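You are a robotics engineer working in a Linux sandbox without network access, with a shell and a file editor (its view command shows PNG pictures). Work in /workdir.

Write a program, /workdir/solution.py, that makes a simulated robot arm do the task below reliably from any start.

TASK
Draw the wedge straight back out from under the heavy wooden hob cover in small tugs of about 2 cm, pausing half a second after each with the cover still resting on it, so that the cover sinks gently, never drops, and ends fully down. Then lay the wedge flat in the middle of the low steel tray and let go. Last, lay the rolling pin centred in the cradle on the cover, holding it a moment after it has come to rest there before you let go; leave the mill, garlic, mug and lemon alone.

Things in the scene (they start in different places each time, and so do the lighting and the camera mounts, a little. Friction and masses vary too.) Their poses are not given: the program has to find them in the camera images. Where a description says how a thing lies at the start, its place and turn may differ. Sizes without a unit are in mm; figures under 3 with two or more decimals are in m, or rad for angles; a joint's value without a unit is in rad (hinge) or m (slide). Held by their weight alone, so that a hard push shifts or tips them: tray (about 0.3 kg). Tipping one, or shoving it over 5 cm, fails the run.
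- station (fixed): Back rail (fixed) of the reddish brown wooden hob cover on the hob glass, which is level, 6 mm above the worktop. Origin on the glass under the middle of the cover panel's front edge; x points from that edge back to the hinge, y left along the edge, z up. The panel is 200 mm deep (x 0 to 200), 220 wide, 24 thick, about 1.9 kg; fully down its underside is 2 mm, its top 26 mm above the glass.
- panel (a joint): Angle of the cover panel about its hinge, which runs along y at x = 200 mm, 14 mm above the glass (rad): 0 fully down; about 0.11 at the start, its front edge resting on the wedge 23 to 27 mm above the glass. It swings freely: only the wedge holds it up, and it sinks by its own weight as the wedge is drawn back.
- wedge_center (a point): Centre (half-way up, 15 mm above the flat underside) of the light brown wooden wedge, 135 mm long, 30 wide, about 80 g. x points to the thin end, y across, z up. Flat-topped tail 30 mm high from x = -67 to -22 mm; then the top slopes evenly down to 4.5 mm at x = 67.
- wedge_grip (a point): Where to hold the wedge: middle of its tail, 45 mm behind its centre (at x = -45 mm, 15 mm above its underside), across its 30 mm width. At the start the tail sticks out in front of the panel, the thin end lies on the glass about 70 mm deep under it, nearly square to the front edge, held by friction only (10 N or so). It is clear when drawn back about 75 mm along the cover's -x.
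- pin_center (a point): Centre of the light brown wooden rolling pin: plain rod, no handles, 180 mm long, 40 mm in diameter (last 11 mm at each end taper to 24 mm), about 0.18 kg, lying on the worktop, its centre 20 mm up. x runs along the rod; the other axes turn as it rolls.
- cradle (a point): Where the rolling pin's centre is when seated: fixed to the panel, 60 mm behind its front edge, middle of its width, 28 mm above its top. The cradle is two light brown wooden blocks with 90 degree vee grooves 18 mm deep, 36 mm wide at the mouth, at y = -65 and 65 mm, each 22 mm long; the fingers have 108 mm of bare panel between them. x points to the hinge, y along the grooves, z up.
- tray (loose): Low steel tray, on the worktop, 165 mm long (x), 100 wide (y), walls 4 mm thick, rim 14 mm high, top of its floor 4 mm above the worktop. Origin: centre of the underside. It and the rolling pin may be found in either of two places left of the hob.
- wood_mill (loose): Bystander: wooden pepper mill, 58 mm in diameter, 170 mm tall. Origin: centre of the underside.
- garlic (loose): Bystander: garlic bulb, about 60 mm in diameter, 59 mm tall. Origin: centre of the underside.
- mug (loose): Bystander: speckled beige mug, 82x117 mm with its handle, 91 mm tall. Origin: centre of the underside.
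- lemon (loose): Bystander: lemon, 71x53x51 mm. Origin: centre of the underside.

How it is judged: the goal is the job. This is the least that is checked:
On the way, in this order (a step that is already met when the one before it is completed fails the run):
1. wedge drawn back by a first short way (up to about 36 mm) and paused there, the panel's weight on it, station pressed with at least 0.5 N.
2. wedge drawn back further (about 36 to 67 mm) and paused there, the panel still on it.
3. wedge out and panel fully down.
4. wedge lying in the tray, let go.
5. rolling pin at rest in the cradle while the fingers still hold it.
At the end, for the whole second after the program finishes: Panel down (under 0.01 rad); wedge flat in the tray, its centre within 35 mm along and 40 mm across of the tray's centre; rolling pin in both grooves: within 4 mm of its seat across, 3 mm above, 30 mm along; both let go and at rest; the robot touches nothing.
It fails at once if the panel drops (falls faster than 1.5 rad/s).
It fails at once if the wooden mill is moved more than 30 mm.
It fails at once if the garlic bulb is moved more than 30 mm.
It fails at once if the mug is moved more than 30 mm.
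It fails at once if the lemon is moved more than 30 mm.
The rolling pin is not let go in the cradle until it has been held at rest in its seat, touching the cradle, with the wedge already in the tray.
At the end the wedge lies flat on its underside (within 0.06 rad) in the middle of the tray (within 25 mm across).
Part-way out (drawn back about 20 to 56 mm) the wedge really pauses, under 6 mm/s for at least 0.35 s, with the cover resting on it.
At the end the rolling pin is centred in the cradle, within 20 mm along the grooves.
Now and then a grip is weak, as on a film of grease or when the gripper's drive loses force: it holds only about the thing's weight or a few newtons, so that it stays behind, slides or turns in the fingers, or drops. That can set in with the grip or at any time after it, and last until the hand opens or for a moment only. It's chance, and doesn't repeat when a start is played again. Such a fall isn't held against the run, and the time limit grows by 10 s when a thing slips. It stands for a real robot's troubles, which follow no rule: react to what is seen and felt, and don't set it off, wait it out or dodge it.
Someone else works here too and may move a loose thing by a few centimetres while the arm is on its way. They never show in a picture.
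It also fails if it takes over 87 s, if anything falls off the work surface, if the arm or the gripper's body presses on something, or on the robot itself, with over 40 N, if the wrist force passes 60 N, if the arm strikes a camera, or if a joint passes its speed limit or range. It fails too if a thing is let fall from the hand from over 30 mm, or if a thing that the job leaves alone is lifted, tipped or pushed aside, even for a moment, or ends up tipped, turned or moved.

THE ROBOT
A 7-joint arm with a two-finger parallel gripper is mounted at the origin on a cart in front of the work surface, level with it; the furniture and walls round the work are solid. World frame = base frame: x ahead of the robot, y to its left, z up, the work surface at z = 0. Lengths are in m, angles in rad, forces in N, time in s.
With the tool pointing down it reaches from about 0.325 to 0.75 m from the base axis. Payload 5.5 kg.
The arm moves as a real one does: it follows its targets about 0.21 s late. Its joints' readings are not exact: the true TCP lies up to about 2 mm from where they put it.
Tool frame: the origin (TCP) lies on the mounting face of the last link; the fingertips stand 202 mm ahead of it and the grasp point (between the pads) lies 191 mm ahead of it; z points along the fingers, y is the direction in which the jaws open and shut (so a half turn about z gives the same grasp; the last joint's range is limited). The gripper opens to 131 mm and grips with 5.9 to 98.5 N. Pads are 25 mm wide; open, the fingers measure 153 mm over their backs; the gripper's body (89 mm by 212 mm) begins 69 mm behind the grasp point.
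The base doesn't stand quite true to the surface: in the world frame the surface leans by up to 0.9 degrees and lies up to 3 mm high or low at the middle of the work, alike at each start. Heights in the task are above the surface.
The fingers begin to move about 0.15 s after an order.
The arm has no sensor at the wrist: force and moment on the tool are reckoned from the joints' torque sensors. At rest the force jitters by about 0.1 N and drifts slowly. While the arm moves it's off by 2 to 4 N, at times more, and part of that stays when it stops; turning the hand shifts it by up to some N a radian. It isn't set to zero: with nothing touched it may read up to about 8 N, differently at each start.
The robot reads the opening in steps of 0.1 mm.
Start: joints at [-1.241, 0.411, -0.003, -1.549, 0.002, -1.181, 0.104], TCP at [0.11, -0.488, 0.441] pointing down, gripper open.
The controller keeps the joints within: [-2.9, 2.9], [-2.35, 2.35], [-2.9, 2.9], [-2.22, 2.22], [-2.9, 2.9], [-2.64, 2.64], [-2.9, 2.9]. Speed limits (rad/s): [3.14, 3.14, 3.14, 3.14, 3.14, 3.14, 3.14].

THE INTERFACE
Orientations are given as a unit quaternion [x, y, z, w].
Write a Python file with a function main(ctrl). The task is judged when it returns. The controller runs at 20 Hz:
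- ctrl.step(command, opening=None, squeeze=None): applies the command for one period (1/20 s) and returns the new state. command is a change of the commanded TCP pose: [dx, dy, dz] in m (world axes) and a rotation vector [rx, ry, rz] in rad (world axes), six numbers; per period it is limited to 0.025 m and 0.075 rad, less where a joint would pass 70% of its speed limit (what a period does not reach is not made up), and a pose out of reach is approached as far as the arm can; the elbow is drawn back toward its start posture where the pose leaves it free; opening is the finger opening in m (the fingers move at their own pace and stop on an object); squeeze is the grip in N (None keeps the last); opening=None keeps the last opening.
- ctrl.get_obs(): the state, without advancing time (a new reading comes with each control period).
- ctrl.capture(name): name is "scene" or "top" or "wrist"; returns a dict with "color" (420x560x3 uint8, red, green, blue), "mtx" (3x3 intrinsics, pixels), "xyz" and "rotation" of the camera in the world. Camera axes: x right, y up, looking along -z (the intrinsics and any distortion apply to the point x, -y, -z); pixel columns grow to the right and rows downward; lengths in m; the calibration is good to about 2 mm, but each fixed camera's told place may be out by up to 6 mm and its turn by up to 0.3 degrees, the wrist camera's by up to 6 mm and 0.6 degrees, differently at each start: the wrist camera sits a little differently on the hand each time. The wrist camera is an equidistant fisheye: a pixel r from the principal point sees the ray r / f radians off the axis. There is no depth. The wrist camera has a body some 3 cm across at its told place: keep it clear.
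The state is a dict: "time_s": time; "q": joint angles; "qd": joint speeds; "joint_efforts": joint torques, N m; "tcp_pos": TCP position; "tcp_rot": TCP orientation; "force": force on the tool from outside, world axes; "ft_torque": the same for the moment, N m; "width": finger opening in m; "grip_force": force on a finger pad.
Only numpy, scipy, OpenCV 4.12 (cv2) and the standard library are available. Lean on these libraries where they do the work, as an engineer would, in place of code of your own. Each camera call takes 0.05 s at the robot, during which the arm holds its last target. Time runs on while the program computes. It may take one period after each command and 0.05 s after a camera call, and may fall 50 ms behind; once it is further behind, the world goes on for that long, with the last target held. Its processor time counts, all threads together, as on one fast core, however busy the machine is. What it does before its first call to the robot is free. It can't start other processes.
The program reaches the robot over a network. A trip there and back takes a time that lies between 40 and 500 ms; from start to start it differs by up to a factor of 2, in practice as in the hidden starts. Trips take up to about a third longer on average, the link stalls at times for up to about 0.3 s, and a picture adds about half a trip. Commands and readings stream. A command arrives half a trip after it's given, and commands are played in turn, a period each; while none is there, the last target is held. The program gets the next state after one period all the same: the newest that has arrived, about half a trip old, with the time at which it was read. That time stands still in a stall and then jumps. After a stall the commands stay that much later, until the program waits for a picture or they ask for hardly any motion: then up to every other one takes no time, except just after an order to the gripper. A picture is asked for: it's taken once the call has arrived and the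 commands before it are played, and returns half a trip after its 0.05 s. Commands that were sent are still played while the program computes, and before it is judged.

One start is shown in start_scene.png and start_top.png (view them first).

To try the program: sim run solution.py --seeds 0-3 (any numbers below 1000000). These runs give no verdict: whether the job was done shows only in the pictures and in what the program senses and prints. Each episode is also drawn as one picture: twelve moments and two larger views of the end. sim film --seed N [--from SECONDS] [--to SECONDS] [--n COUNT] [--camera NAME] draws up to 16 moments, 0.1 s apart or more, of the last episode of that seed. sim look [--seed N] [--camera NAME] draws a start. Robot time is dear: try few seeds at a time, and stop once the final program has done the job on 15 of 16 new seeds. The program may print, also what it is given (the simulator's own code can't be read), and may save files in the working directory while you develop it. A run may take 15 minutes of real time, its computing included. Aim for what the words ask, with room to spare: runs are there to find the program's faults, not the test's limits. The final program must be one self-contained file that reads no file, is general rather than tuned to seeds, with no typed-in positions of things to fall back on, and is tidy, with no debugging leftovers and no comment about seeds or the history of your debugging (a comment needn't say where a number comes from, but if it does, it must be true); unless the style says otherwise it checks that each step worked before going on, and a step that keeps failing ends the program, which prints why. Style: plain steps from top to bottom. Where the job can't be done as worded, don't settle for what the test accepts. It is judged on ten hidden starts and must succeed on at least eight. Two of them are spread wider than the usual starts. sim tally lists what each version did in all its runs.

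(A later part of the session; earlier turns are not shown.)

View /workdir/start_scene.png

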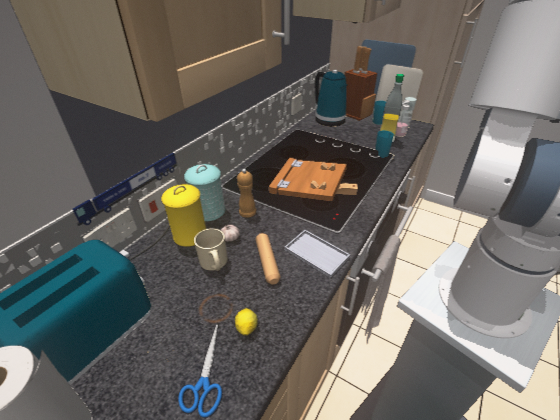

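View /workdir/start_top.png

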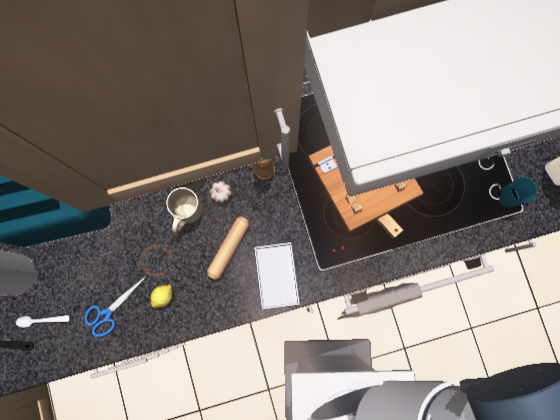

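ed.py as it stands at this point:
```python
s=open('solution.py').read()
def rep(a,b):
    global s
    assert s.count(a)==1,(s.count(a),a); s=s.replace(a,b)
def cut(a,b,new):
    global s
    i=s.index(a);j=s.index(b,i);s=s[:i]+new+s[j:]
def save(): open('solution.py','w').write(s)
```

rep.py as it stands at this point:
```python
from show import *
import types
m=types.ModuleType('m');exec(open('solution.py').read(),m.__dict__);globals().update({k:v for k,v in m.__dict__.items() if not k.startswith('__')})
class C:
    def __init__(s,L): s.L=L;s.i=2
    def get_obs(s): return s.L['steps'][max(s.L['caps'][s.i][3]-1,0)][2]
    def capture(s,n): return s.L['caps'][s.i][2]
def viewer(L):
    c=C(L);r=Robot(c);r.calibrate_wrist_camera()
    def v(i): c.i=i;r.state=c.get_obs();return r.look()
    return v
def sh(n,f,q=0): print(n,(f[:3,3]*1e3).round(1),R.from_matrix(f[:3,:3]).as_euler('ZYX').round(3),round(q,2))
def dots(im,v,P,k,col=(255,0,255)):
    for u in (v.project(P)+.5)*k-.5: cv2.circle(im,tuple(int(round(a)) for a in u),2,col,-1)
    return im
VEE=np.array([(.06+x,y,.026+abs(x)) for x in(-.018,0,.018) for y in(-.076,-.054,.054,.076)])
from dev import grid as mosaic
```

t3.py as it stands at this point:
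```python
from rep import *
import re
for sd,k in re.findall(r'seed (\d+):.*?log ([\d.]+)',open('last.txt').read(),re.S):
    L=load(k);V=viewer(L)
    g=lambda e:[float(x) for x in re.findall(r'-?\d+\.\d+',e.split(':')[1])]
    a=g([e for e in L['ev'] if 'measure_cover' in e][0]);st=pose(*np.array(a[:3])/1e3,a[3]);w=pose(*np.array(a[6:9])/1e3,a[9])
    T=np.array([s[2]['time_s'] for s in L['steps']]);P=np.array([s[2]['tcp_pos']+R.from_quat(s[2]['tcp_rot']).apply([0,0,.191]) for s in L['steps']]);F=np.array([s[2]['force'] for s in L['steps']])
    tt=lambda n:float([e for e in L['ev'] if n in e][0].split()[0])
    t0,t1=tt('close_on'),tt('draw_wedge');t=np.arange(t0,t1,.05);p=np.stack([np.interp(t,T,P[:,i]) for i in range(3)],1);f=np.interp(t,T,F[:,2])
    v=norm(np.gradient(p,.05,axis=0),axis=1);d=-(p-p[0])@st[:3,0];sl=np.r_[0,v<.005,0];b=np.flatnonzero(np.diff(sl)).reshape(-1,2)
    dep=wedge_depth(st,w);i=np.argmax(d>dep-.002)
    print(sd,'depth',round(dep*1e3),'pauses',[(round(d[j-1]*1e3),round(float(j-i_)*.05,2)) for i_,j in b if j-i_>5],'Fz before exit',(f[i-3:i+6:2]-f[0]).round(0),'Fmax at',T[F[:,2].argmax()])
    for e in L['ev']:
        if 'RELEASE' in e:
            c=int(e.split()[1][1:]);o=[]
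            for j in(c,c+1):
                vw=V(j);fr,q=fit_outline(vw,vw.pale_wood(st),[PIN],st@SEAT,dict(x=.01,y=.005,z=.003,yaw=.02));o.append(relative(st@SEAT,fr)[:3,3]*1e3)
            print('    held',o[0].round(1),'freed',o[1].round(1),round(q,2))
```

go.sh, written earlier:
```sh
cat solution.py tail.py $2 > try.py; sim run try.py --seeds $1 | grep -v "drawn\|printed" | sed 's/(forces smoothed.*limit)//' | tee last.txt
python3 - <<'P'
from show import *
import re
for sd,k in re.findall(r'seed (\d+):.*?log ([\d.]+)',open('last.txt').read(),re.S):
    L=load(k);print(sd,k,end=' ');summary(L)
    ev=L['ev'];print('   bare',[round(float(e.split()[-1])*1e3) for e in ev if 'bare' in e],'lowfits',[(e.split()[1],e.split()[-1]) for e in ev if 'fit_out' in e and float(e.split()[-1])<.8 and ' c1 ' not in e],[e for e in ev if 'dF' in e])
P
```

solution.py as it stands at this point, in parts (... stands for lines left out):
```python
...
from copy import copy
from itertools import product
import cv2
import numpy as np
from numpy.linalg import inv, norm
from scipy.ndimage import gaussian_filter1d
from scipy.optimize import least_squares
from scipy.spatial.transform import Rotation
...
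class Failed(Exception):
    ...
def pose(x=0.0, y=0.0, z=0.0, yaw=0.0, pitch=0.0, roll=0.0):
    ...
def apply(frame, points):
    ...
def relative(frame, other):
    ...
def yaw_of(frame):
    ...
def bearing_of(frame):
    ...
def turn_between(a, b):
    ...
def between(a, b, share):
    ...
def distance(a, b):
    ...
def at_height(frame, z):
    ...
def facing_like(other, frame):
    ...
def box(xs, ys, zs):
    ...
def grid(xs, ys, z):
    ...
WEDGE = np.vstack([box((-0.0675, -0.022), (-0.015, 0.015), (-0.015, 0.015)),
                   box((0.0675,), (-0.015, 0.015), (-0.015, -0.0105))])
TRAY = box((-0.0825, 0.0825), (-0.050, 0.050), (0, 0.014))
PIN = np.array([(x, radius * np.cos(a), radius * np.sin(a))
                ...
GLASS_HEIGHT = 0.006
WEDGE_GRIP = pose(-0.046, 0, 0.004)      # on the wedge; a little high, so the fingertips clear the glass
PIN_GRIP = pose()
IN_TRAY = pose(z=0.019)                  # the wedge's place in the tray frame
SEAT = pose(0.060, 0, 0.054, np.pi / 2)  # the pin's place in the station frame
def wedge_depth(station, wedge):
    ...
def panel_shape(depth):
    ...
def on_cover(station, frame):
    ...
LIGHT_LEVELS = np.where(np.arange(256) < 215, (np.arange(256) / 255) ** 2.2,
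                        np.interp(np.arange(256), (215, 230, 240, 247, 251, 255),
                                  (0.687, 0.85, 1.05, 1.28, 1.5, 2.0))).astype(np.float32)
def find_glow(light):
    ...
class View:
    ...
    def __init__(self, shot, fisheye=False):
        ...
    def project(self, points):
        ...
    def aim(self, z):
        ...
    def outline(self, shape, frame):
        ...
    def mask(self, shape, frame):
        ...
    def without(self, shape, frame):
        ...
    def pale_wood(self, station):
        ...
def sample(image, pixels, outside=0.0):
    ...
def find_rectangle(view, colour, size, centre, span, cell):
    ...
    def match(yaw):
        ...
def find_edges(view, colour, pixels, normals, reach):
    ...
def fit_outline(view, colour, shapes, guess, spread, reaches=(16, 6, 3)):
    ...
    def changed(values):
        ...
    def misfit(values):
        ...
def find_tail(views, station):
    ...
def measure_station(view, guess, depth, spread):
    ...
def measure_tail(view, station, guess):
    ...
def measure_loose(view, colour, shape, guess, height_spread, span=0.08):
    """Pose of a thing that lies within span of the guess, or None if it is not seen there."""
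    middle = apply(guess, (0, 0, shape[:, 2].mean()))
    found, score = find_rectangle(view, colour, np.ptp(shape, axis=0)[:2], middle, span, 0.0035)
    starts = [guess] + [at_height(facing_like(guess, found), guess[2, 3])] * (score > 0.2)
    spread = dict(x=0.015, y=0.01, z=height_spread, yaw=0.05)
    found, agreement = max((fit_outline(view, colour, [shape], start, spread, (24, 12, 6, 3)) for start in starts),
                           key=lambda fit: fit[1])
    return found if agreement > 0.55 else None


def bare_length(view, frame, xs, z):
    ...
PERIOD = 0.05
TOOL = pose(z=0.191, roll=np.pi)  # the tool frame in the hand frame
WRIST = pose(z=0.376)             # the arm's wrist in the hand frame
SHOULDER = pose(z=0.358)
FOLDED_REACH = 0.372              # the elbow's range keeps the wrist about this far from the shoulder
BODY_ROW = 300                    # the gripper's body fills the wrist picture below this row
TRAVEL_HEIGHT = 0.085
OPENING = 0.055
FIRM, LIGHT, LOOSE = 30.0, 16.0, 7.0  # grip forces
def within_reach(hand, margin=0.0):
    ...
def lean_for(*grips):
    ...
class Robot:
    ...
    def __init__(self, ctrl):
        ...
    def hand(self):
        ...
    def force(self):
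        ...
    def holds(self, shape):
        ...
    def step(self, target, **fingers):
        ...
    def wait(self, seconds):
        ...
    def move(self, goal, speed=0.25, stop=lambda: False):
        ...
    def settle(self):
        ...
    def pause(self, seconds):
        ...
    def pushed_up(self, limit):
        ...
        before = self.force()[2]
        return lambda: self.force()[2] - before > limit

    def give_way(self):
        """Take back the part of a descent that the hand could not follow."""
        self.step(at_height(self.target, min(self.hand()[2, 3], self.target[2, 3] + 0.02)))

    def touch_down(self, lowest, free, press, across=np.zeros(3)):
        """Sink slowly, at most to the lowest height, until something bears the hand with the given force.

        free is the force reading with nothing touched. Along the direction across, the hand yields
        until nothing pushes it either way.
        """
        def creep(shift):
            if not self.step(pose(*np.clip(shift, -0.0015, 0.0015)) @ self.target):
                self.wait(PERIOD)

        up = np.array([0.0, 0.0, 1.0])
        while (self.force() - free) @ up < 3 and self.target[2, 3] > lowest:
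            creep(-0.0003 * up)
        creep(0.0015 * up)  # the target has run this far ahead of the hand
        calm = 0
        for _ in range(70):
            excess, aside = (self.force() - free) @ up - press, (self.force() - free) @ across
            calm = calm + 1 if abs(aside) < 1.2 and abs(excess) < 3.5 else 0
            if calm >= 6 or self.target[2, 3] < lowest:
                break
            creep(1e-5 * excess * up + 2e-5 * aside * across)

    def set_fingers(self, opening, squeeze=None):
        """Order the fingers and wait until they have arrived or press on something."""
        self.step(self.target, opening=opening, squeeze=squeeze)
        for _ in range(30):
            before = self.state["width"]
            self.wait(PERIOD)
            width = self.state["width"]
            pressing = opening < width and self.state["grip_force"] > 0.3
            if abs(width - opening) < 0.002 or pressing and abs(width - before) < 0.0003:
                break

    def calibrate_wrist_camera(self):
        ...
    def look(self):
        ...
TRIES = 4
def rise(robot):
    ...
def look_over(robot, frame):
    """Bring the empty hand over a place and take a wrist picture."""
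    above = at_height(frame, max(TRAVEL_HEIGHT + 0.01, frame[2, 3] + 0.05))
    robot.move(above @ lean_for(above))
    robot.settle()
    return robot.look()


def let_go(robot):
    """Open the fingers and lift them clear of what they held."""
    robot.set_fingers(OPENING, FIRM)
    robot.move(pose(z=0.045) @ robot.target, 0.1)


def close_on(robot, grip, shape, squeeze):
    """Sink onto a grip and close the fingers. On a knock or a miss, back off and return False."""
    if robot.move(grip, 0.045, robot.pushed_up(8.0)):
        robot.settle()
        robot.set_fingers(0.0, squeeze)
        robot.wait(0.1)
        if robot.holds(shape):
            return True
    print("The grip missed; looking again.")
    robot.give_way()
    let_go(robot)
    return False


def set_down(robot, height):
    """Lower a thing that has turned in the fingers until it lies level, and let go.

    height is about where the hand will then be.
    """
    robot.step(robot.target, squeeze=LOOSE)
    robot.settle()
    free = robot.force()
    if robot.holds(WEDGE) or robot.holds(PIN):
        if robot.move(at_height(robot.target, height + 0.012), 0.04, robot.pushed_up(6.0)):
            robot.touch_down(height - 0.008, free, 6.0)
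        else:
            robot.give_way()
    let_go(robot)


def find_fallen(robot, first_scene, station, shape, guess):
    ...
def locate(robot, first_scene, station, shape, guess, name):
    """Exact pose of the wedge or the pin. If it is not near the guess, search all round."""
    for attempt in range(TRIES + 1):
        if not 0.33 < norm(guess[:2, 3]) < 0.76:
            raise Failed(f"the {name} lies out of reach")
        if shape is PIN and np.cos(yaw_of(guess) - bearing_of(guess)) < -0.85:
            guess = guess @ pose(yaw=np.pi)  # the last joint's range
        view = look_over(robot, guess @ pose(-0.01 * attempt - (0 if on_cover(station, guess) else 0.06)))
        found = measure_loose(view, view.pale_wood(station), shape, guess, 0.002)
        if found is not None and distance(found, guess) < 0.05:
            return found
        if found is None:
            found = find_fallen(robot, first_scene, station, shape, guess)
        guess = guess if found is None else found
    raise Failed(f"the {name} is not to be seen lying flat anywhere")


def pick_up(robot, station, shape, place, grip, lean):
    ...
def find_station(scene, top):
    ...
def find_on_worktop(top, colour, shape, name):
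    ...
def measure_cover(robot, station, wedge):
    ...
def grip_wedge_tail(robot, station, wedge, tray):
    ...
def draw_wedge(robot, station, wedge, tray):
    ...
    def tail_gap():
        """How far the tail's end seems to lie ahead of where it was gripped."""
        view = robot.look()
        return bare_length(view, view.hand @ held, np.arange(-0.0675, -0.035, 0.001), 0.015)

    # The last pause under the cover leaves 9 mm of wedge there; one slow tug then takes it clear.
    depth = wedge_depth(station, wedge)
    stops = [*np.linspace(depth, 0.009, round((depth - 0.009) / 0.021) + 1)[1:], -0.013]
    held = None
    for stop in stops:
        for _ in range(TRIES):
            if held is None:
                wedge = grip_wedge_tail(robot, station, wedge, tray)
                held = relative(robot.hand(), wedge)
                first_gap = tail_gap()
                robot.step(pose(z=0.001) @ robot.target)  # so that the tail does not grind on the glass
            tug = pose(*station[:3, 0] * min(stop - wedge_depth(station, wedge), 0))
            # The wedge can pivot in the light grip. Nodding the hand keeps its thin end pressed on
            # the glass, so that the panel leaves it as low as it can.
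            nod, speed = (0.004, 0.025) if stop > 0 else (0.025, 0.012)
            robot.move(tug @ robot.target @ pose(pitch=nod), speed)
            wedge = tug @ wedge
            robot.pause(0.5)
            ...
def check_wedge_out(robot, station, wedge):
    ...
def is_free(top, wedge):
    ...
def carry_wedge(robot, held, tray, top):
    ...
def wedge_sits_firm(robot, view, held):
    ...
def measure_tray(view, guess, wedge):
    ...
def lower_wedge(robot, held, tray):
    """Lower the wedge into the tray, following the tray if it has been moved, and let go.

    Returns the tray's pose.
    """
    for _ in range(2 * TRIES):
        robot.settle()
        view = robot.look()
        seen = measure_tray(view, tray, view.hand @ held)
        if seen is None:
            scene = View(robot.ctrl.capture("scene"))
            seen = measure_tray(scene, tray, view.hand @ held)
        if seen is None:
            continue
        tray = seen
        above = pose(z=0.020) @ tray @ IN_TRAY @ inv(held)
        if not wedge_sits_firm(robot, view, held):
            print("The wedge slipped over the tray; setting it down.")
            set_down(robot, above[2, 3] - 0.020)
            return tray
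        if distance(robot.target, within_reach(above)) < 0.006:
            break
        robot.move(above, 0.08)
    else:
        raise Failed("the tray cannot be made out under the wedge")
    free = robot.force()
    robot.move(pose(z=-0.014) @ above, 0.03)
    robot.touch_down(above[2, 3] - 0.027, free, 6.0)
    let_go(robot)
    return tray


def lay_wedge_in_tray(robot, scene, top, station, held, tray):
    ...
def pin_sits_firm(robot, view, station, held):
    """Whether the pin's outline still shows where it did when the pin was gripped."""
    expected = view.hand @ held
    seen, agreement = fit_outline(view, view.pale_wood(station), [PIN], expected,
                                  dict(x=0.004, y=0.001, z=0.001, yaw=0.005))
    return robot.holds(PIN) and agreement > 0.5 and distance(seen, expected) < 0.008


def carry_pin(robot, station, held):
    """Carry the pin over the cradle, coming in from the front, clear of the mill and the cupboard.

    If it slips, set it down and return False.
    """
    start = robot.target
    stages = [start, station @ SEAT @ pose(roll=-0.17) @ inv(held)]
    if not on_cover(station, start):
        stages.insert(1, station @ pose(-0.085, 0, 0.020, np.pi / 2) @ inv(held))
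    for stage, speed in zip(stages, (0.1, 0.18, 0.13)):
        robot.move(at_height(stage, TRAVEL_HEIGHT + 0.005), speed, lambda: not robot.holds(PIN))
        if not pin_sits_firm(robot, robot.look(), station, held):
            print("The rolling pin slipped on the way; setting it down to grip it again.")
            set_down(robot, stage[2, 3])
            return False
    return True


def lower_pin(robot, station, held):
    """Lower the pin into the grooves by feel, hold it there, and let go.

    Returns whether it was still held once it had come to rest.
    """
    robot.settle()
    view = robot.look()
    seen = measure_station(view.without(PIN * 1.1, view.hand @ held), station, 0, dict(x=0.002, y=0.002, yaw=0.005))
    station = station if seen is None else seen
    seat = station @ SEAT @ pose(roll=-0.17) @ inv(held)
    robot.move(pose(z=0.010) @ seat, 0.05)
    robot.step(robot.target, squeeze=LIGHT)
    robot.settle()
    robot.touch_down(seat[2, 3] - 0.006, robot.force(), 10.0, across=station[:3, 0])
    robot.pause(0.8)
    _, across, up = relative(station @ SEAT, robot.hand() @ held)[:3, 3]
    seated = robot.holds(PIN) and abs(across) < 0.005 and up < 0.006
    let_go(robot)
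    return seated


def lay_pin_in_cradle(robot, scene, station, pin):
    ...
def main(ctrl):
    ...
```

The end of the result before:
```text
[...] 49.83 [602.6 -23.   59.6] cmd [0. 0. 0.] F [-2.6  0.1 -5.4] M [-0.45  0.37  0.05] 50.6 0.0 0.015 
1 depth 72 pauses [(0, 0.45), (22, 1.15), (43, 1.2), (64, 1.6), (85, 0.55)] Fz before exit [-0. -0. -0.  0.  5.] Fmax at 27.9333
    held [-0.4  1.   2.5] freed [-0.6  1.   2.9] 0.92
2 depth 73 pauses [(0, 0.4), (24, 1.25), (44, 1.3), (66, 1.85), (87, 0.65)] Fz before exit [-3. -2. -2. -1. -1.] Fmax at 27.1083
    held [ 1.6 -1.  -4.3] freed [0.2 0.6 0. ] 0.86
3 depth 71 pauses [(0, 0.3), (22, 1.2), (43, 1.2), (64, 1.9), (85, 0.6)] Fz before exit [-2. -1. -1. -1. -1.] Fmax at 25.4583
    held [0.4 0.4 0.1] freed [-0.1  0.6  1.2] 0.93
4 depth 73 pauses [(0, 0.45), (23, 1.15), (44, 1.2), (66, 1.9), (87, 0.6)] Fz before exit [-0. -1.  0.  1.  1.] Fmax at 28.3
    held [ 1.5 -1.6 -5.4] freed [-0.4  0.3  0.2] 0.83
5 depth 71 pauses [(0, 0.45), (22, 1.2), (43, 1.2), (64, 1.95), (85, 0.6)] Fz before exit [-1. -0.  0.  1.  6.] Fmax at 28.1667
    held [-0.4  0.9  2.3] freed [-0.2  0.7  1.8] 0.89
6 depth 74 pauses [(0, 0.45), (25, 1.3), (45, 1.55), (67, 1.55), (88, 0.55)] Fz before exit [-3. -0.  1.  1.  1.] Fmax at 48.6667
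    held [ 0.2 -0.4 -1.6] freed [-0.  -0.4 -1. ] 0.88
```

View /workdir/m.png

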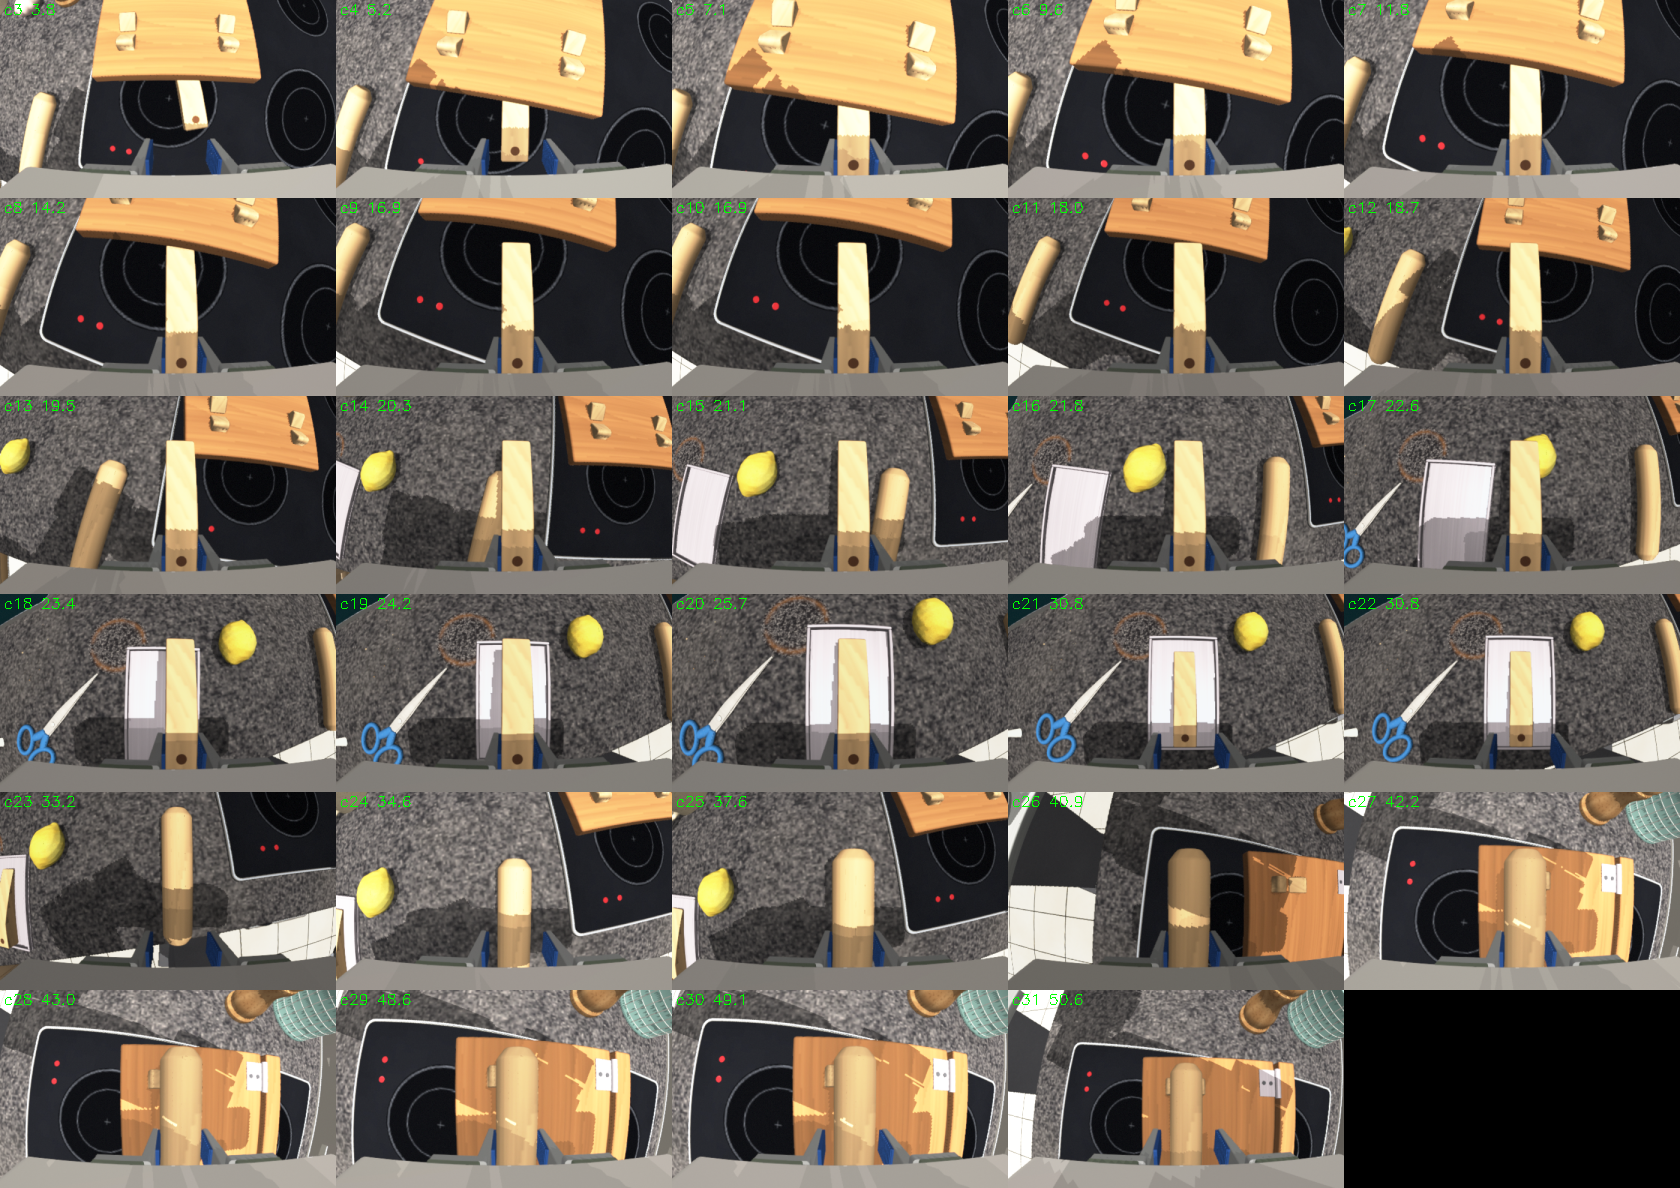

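```bash
cd /workdir; python3 - <<'E'
from ed import *
cut("    def touch_down","    def set_fingers",'''    def creep(self, target):
        """One period of a move by feel: it does not run on while the readings stall."""
        if not self.step(target):
            self.wait(PERIOD)

    def touch_down(self, lowest, touched):
        """Sink slowly until touched() fires, at most to the lowest height."""
        while not touched() and self.target[2, 3] > lowest:
            self.creep(pose(z=-0.0003) @ self.target)
        self.give_way()

    def nestle(self, free, across, hold):
        """Press down lightly and yield along across until nothing pushes the hand either way.

        free is the force reading with nothing touched. Returns whether the hand then came to
        rest, pressing, for the time hold.
        """
        up = np.array([0.0, 0.0, 1.0])
        start, drift, rest, since = self.target, np.zeros(3), self.hand(), self.state["time_s"]
        for _ in range(110):
            bearing, aside = (self.force() - free) @ up, (self.force() - free) @ across
            if bearing < 3 or abs(aside) > 0.3 * bearing or distance(self.hand(), rest) > 0.001:
                rest, since = self.hand(), self.state["time_s"]
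            elif self.state["time_s"] - since > hold:
                return True
            shift = np.clip(5e-5 * (bearing - 10) * up + 1.2e-4 * aside * across, -0.0015, 0.0015)
            drift = np.clip(drift + 1.5 * PERIOD * shift, -0.004, 0.004)
            self.creep(pose(*drift + shift) @ start)
        return False

''')
cut("    free = robot.force()\n    if robot.holds(WEDGE) or","    let_go(robot)",'''    touched = robot.pushed_up(6.0)
    if robot.holds(WEDGE) or robot.holds(PIN):
        robot.move(at_height(robot.target, height + 0.010), 0.03, touched)
        robot.touch_down(height - 0.006, touched)
''')
cut("    free = robot.force()\n    robot.move(pose(z=-0.014)","    let_go(robot)",'''    touched = robot.pushed_up(3.0)
    robot.move(pose(z=-0.014) @ above, 0.03)
    robot.step(robot.target, squeeze=LIGHT)
    robot.touch_down(above[2, 3] - 0.027, touched)
''')
cut("    robot.touch_down(seat[2, 3]","    let_go(robot)",'''    free = robot.force()
    robot.touch_down(seat[2, 3] - 0.005, robot.pushed_up(3.0))
    if robot.holds(PIN) and not robot.nestle(free, station[:3, 0], 1.0):
        robot.pause(1.0)
    _, across, up = relative(station @ SEAT, robot.hand() @ held)[:3, 3]
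    seated = robot.holds(PIN) and abs(across) < 0.005 and up < 0.006
''')
rep('''def carry_pin(''','''def hand_at_seat(station, held):
    """The hand's pose with the pin seated.

    The hand also tilts about the pin toward the robot, away from the cupboard: the more so, the
    less it leans along the pin.
    """
    lean = np.arccos(held[2, 2]) * np.sign(held[0, 2])
    return station @ SEAT @ pose(roll=-np.interp(lean, (0.06, 0.26), (0.32, 0.17))) @ inv(held)


def carry_pin(''')
rep("[start, station @ SEAT @ pose(roll=-0.17) @ inv(held)]","[start, hand_at_seat(station, held)]")
rep("seat = station @ SEAT @ pose(roll=-0.17) @ inv(held)","seat = hand_at_seat(station, held)")
rep("    lean = np.arccos(held[2, 2]) * np.sign(held[0, 2])","    lean = np.arcsin(held[0, 2])")
rep("        view = look_over(robot, guess @ pose(-0.01 * attempt - (0 if on_cover(station, guess) else 0.06)))",
"""        stand_back = pose(roll=-0.17) if on_cover(station, guess) else pose(-0.06)
        view = look_over(robot, guess @ pose(-0.01 * attempt) @ stand_back)""")
cut("    starts = [guess]","    return found if agreement > 0.55",'''    spread = dict(x=0.015, y=0.01, z=height_spread, yaw=0.05)
    fits = [fit_outline(view, colour, [shape], guess, spread, (10, 5, 3))]
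    if score > 0.2:
        found = at_height(facing_like(guess, found), guess[2, 3])
        fits.append(fit_outline(view, colour, [shape], found, spread, (24, 12, 6, 3)))
    found, agreement = max(fits, key=lambda fit: fit[1])
''')
rep('''            nod, speed = (0.004, 0.025) if stop > 0 else (0.025, 0.012)
            robot.move(tug @ robot.target @ pose(pitch=nod), speed)''','''            if stop > 0:
                robot.move(tug @ robot.target @ pose(pitch=0.004), 0.025)
            else:
                robot.move(pose(z=-0.001) @ tug @ robot.target @ pose(pitch=0.025), 0.012)''')
rep("robot.pause(0.5)","robot.pause(0.35)  # the picture makes up the rest of the half second")
save()
E
cat > t4.py <<'E'
from rep import *
def ik(H,q3,yaw):
    T=H@TOOL
    def f(x):
        q=np.r_[x[:2],q3,x[2:]];*_,M,p=arm(q)
        return np.r_[p-T[:3,3],.3*R.from_matrix(M[6]@np.diag([-1,-1,1])@T[:3,:3].T).as_rotvec()]
    b=bearing_of(H);r=least_squares(f,[b,.7,-1.6,0,-.8,b-yaw]);return np.r_[r.x[:2],q3,r.x[2:]]
for st in (pose(.6,0,.006,.47),pose(.575,.01,.006,.55),pose(.63,.01,.006,.4),pose(.62,0,.006,.7)):
  for lean in (.26,.15,.06,0):
    held=pose(pitch=lean)
    a=[ik(at_height(hand_at_seat(st,held),.105),q3,2) for q3 in(0,.4)]
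    w=[ik(st@pose(-.05,.06,.053,pitch=-lean),q3,.5) for q3 in(0,.3)]
    print(st[:2,3],lean,'cradle',[round(float(clear(q)),3) for q in a],'q7',[round(float(q[6]),2) for q in a],'wedge',[round(float(clear(q)),3) for q in w])
for p in (pose(.5,.26,.095,-.3),pose(.5,.2,.095,.6),pose(.45,.47,.095,.8),pose(.45,.47,.095,-.5)):
    print([round(float(clear(ik(p@lean_for(p),q3,yaw_of(p)))),3) for q3 in(-.4,0,.3)])
E
python3 t4.py; bash go.sh 7-14; python3 t3.py
```

```text
[0.6 0. ] 0.26 cradle [0.074, 0.076] q7 [-2.27, -2.07] wedge [0.083, 0.127]
[0.6 0. ] 0.15 cradle [0.055, 0.059] q7 [-2.27, -2.03] wedge [0.063, 0.098]
[0.6 0. ] 0.06 cradle [0.052, 0.038] q7 [-2.26, -1.95] wedge [0.051, 0.073]
[0.6 0. ] 0 cradle [0.03, 0.038] q7 [-2.16, -1.81] wedge [0.041, 0.059]
[0.575 0.01 ] 0.26 cradle [0.059, 0.063] q7 [-2.34, -2.14] wedge [0.096, 0.136]
[0.575 0.01 ] 0.15 cradle [0.052, 0.046] q7 [-2.35, -2.11] wedge [0.079, 0.116]
[0.575 0.01 ] 0.06 cradle [0.045, 0.041] q7 [-2.35, -2.05] wedge [0.069, 0.093]
[0.575 0.01 ] 0 cradle [0.026, 0.04] q7 [-2.26, -1.92] wedge [0.059, 0.077]
[0.63 0.01] 0.26 cradle [0.072, 0.073] q7 [-2.17, -1.98] wedge [0.065, 0.113]
[0.63 0.01] 0.15 cradle [0.043, 0.055] q7 [-2.16, -1.92] wedge [0.049, 0.076]
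[0.63 0.01] 0.06 cradle [0.045, 0.024] q7 [-2.13, -1.82] wedge [0.028, 0.05]
[0.63 0.01] 0 cradle [0.018, 0.016] q7 [-2.02, -1.68] wedge [0.013, 0.03]
[0.62 0.  ] 0.26 cradle [0.071, 0.071] q7 [-2.43, -2.26] wedge [0.085, 0.096]
[0.62 0.  ] 0.15 cradle [0.05, 0.058] q7 [-2.47, -2.26] wedge [0.051, 0.073]
[0.62 0.  ] 0.06 cradle [0.049, 0.05] q7 [-2.5, -2.24] wedge [0.036, 0.058]
[0.62 0.  ] 0 cradle [0.046, 0.027] q7 [-2.45, -2.16] wedge [0.028, 0.051]
[0.082, 0.073, 0.076]
[0.086, 0.09, 0.074]
[0.081, 0.072, 0.073]
[0.062, 0.063, 0.067]
seed 7: ran (51.84 s, 0.64 s of it while the program computed)
  peaks : {'wrist_N': 24.09, 'joint_speed': 0.43}
    50.3 Done: cover down, wedge in the tray, rolling pin in the cradle.
    log 19802.757
seed 8: ran (48.9 s, 0.57 s of it while the program computed)
  peaks : {'wrist_N': 27.71, 'joint_speed': 0.5}; upsets: ['tray was moved 16 mm at 20.5 s']
    47.3 Done: cover down, wedge in the tray, rolling pin in the cradle.
    log 19812.792
seed 9: ran (56.62 s, 0.69 s of it while the program computed)
  peaks : {'wrist_N': 20.69, 'joint_speed': 0.52}; upsets: ['tray was moved 22 mm at 18.3 s']
    55.1 Done: cover down, wedge in the tray, rolling pin in the cradle.
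    log 19832.058
seed 10: ran (48.02 s, 0.62 s of it while the program computed)
  peaks : {'wrist_N': 18.07, 'joint_speed': 0.5}
    46.4 Done: cover down, wedge in the tray, rolling pin in the cradle.
    log 19795.659
seed 11: ran (43.6 s, 0.65 s of it while the program computed)
  peaks : {'wrist_N': 23.96, 'joint_speed': 0.5}
    42.0 Done: cover down, wedge in the tray, rolling pin in the cradle.
    log 19844.080
seed 12: ran (46.29 s, 0.65 s of it while the program computed)
  peaks : {'wrist_N': 16.96, 'joint_speed': 0.5}
    44.7 Done: cover down, wedge in the tray, rolling pin in the cradle.
    log 19845.558
seed 13: ran (47.75 s, 0.63 s of it while the program computed)
  peaks : {'wrist_N': 41.33, 'joint_speed': 0.48}; upsets: ['tray was moved 32 mm at 3.4 s']
    46.2 Done: cover down, wedge in the tray, rolling pin in the cradle.
    log 19855.294
seed 14: ran (47.13 s, 0.68 s of it while the program computed)
  peaks : {'wrist_N': 28.29, 'joint_speed': 0.53}
    45.5 Done: cover down, wedge in the tray, rolling pin in the cradle.
    log 19869.379
8 run
7 19802.757 clear 0.059 at 37.925 qmin [-1.24  0.21 -0.48 -2.16 -0.19 -1.18 -2.13] qmax [ 1.35  0.92  0.4  -1.33  0.41 -0.21  1.37]
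   bare [1, 0, 0, 0, 0, 0, 0, 1, 1, 0, 1, 1, 1, 1] lowfits [] ['49.12 dF [0.5804 0.8662 8.5154]']
8 19812.792 clear 0.074 at 47.3333 qmin [-1.24  0.21 -0.57 -2.17 -0.05 -1.18 -2.23] qmax [ 1.35  0.86  0.48 -1.36  0.44 -0.17  1.23]
   bare [0, 0, 0, 0, 0, 0, 0, 0, 1, 1, 1, 1, 1] lowfits [('c17', '0.259')] ['46.20 dF [ 1.491  -1.5546  7.3135]']
9 19832.058 clear 0.068 at 44.8 qmin [-1.24  0.24 -0.61 -2.14 -0.09 -1.18 -2.24] qmax [ 1.38  0.88  0.44 -1.23  0.47 -0.24  1.17]
   bare [0, 0, 0, 0, 0, 1, 0, 1, 1, 1, 1, 1, 0, 0, 0, 0] lowfits [('c16', '0.000'), ('c16', '0.714'), ('c17', '0.621'), ('c17', '0.570'), ('c19', '0.559')] ['53.91 dF [ 2.1732 -0.3227  7.3778]']
10 19795.659 clear 0.069 at 36.6333 qmin [-1.24  0.24 -0.45 -2.1  -0.05 -1.18 -2.17] qmax [ 1.31  0.86  0.45 -1.27  0.35 -0.3   0.76]
   bare [0, 0, 0, 0, 0, 0, 0, 0, 0, 1, 1, 1, 1] lowfits [] ['45.29 dF [ 0.8658 -0.3774  6.2108]']
11 19844.080 clear 0.085 at 5.4167 qmin [-1.24  0.21 -0.38 -2.18 -0.04 -1.18 -2.16] qmax [ 1.27  0.83  0.45 -1.43  0.26 -0.34  0.78]
   bare [0, 0, 0, 0, 1, 0, 0, 1, 1, 1, 1] lowfits [] ['40.87 dF [ 1.4097 -0.5225  5.6435]']
12 19845.558 clear 0.069 at 35.225 qmin [-1.24  0.2  -0.59 -2.17 -0.06 -1.18 -2.14] qmax [ 1.29  0.84  0.44 -1.41  0.44 -0.31  0.99]
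   bare [0, 0, 0, 0, 0, 0, 0, 0, 1, 1, 1, 1] lowfits [] ['43.60 dF [ 0.9426 -0.6422  6.0514]']
13 19855.294 clear 0.053 at 35.6833 qmin [-1.24  0.21 -0.58 -2.13 -0.08 -1.18 -2.12] qmax [ 1.17  0.87  0.5  -1.28  0.44 -0.25  0.86]
   bare [0, 0, 0, 0, 0, 0, 0, 1, 1, 1, 1] lowfits [('c15', '0.000')] ['45.01 dF [-0.0331  0.1344  6.7341]']
14 19869.379 clear 0.069 at 35.7417 qmin [-1.24  0.23 -0.39 -2.15 -0.07 -1.18 -2.25] qmax [ 1.48  0.87  0.46 -1.24  0.29 -0.31  0.88]
   bare [0, 0, 0, 0, 0, 0, 0, 0, 1, 1, 1, 1, 1] lowfits [] ['44.29 dF [ 0.4109 -1.5548  6.7889]']
7 depth 71 pauses [(0, 0.35), (23, 1.4), (43, 1.65), (64, 1.45), (83, 0.45)] Fz before exit [-2. -1.  1. -0.  3.] Fmax at 16.4417
    held [-1.1  0.7  1.1] freed [-1.2  0.7  1.6] 0.92
8 depth 73 pauses [(0, 0.4), (23, 1.2), (44, 1.75), (66, 1.9), (86, 0.5)] Fz before exit [-4. -1. -1. -0. -0.] Fmax at 26.6667
    held [-0.2 -0.1 -0.8] freed [-0.5  0.2  0.1] 0.94
9 depth 73 pauses [(0, 0.3), (23, 1.05), (44, 1.0), (66, 1.7), (85, 0.45)] Fz before exit [-1. -0. -1. -1.  3.] Fmax at 15.1083
    held [ 0.3  0.6 -3.5] freed [ 0.3  0.2 -3.3] 0.86
10 depth 73 pauses [(0, 0.55), (22, 1.25), (44, 1.15), (65, 1.8), (86, 0.5)] Fz before exit [-3. -1. -1. -1.  2.] Fmax at 25.9833
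    held [-1.5  0.7  1.5] freed [-1.4  0.5  1.3] 0.92
11 depth 71 pauses [(0, 0.4), (23, 1.1), (43, 1.15), (65, 1.85), (85, 0.45)] Fz before exit [-4. -1. -1. -0. -0.] Fmax at 22.6583
    held [-0.2  1.   0.1] freed [-0.6  1.   1.6] 0.91
12 depth 72 pauses [(0, 0.35), (23, 1.0), (43, 1.0), (65, 1.7), (84, 0.5)] Fz before exit [-1. -0. -1. -1. -1.] Fmax at 16.025
    held [-1.3  0.7  1.8] freed [-0.9  0.5  0.9] 0.92
13 depth 71 pauses [(0, 0.55), (22, 1.05), (43, 1.5), (64, 1.3), (85, 0.45)] Fz before exit [-4. -2. -1. -1.  0.] Fmax at 25.15
    held [-0.9  0.7  1.5] freed [-0.8  0.7  1.4] 0.92
14 depth 73 pauses [(0, 0.45), (23, 1.65), (45, 1.5), (66, 1.25), (85, 0.5)] Fz before exit [-1. -1. -1. -0. -0.] Fmax at 25.0333
    held [-0.9  0.9  1.2] freed [-0.7  0.6  0.5] 0.92
```

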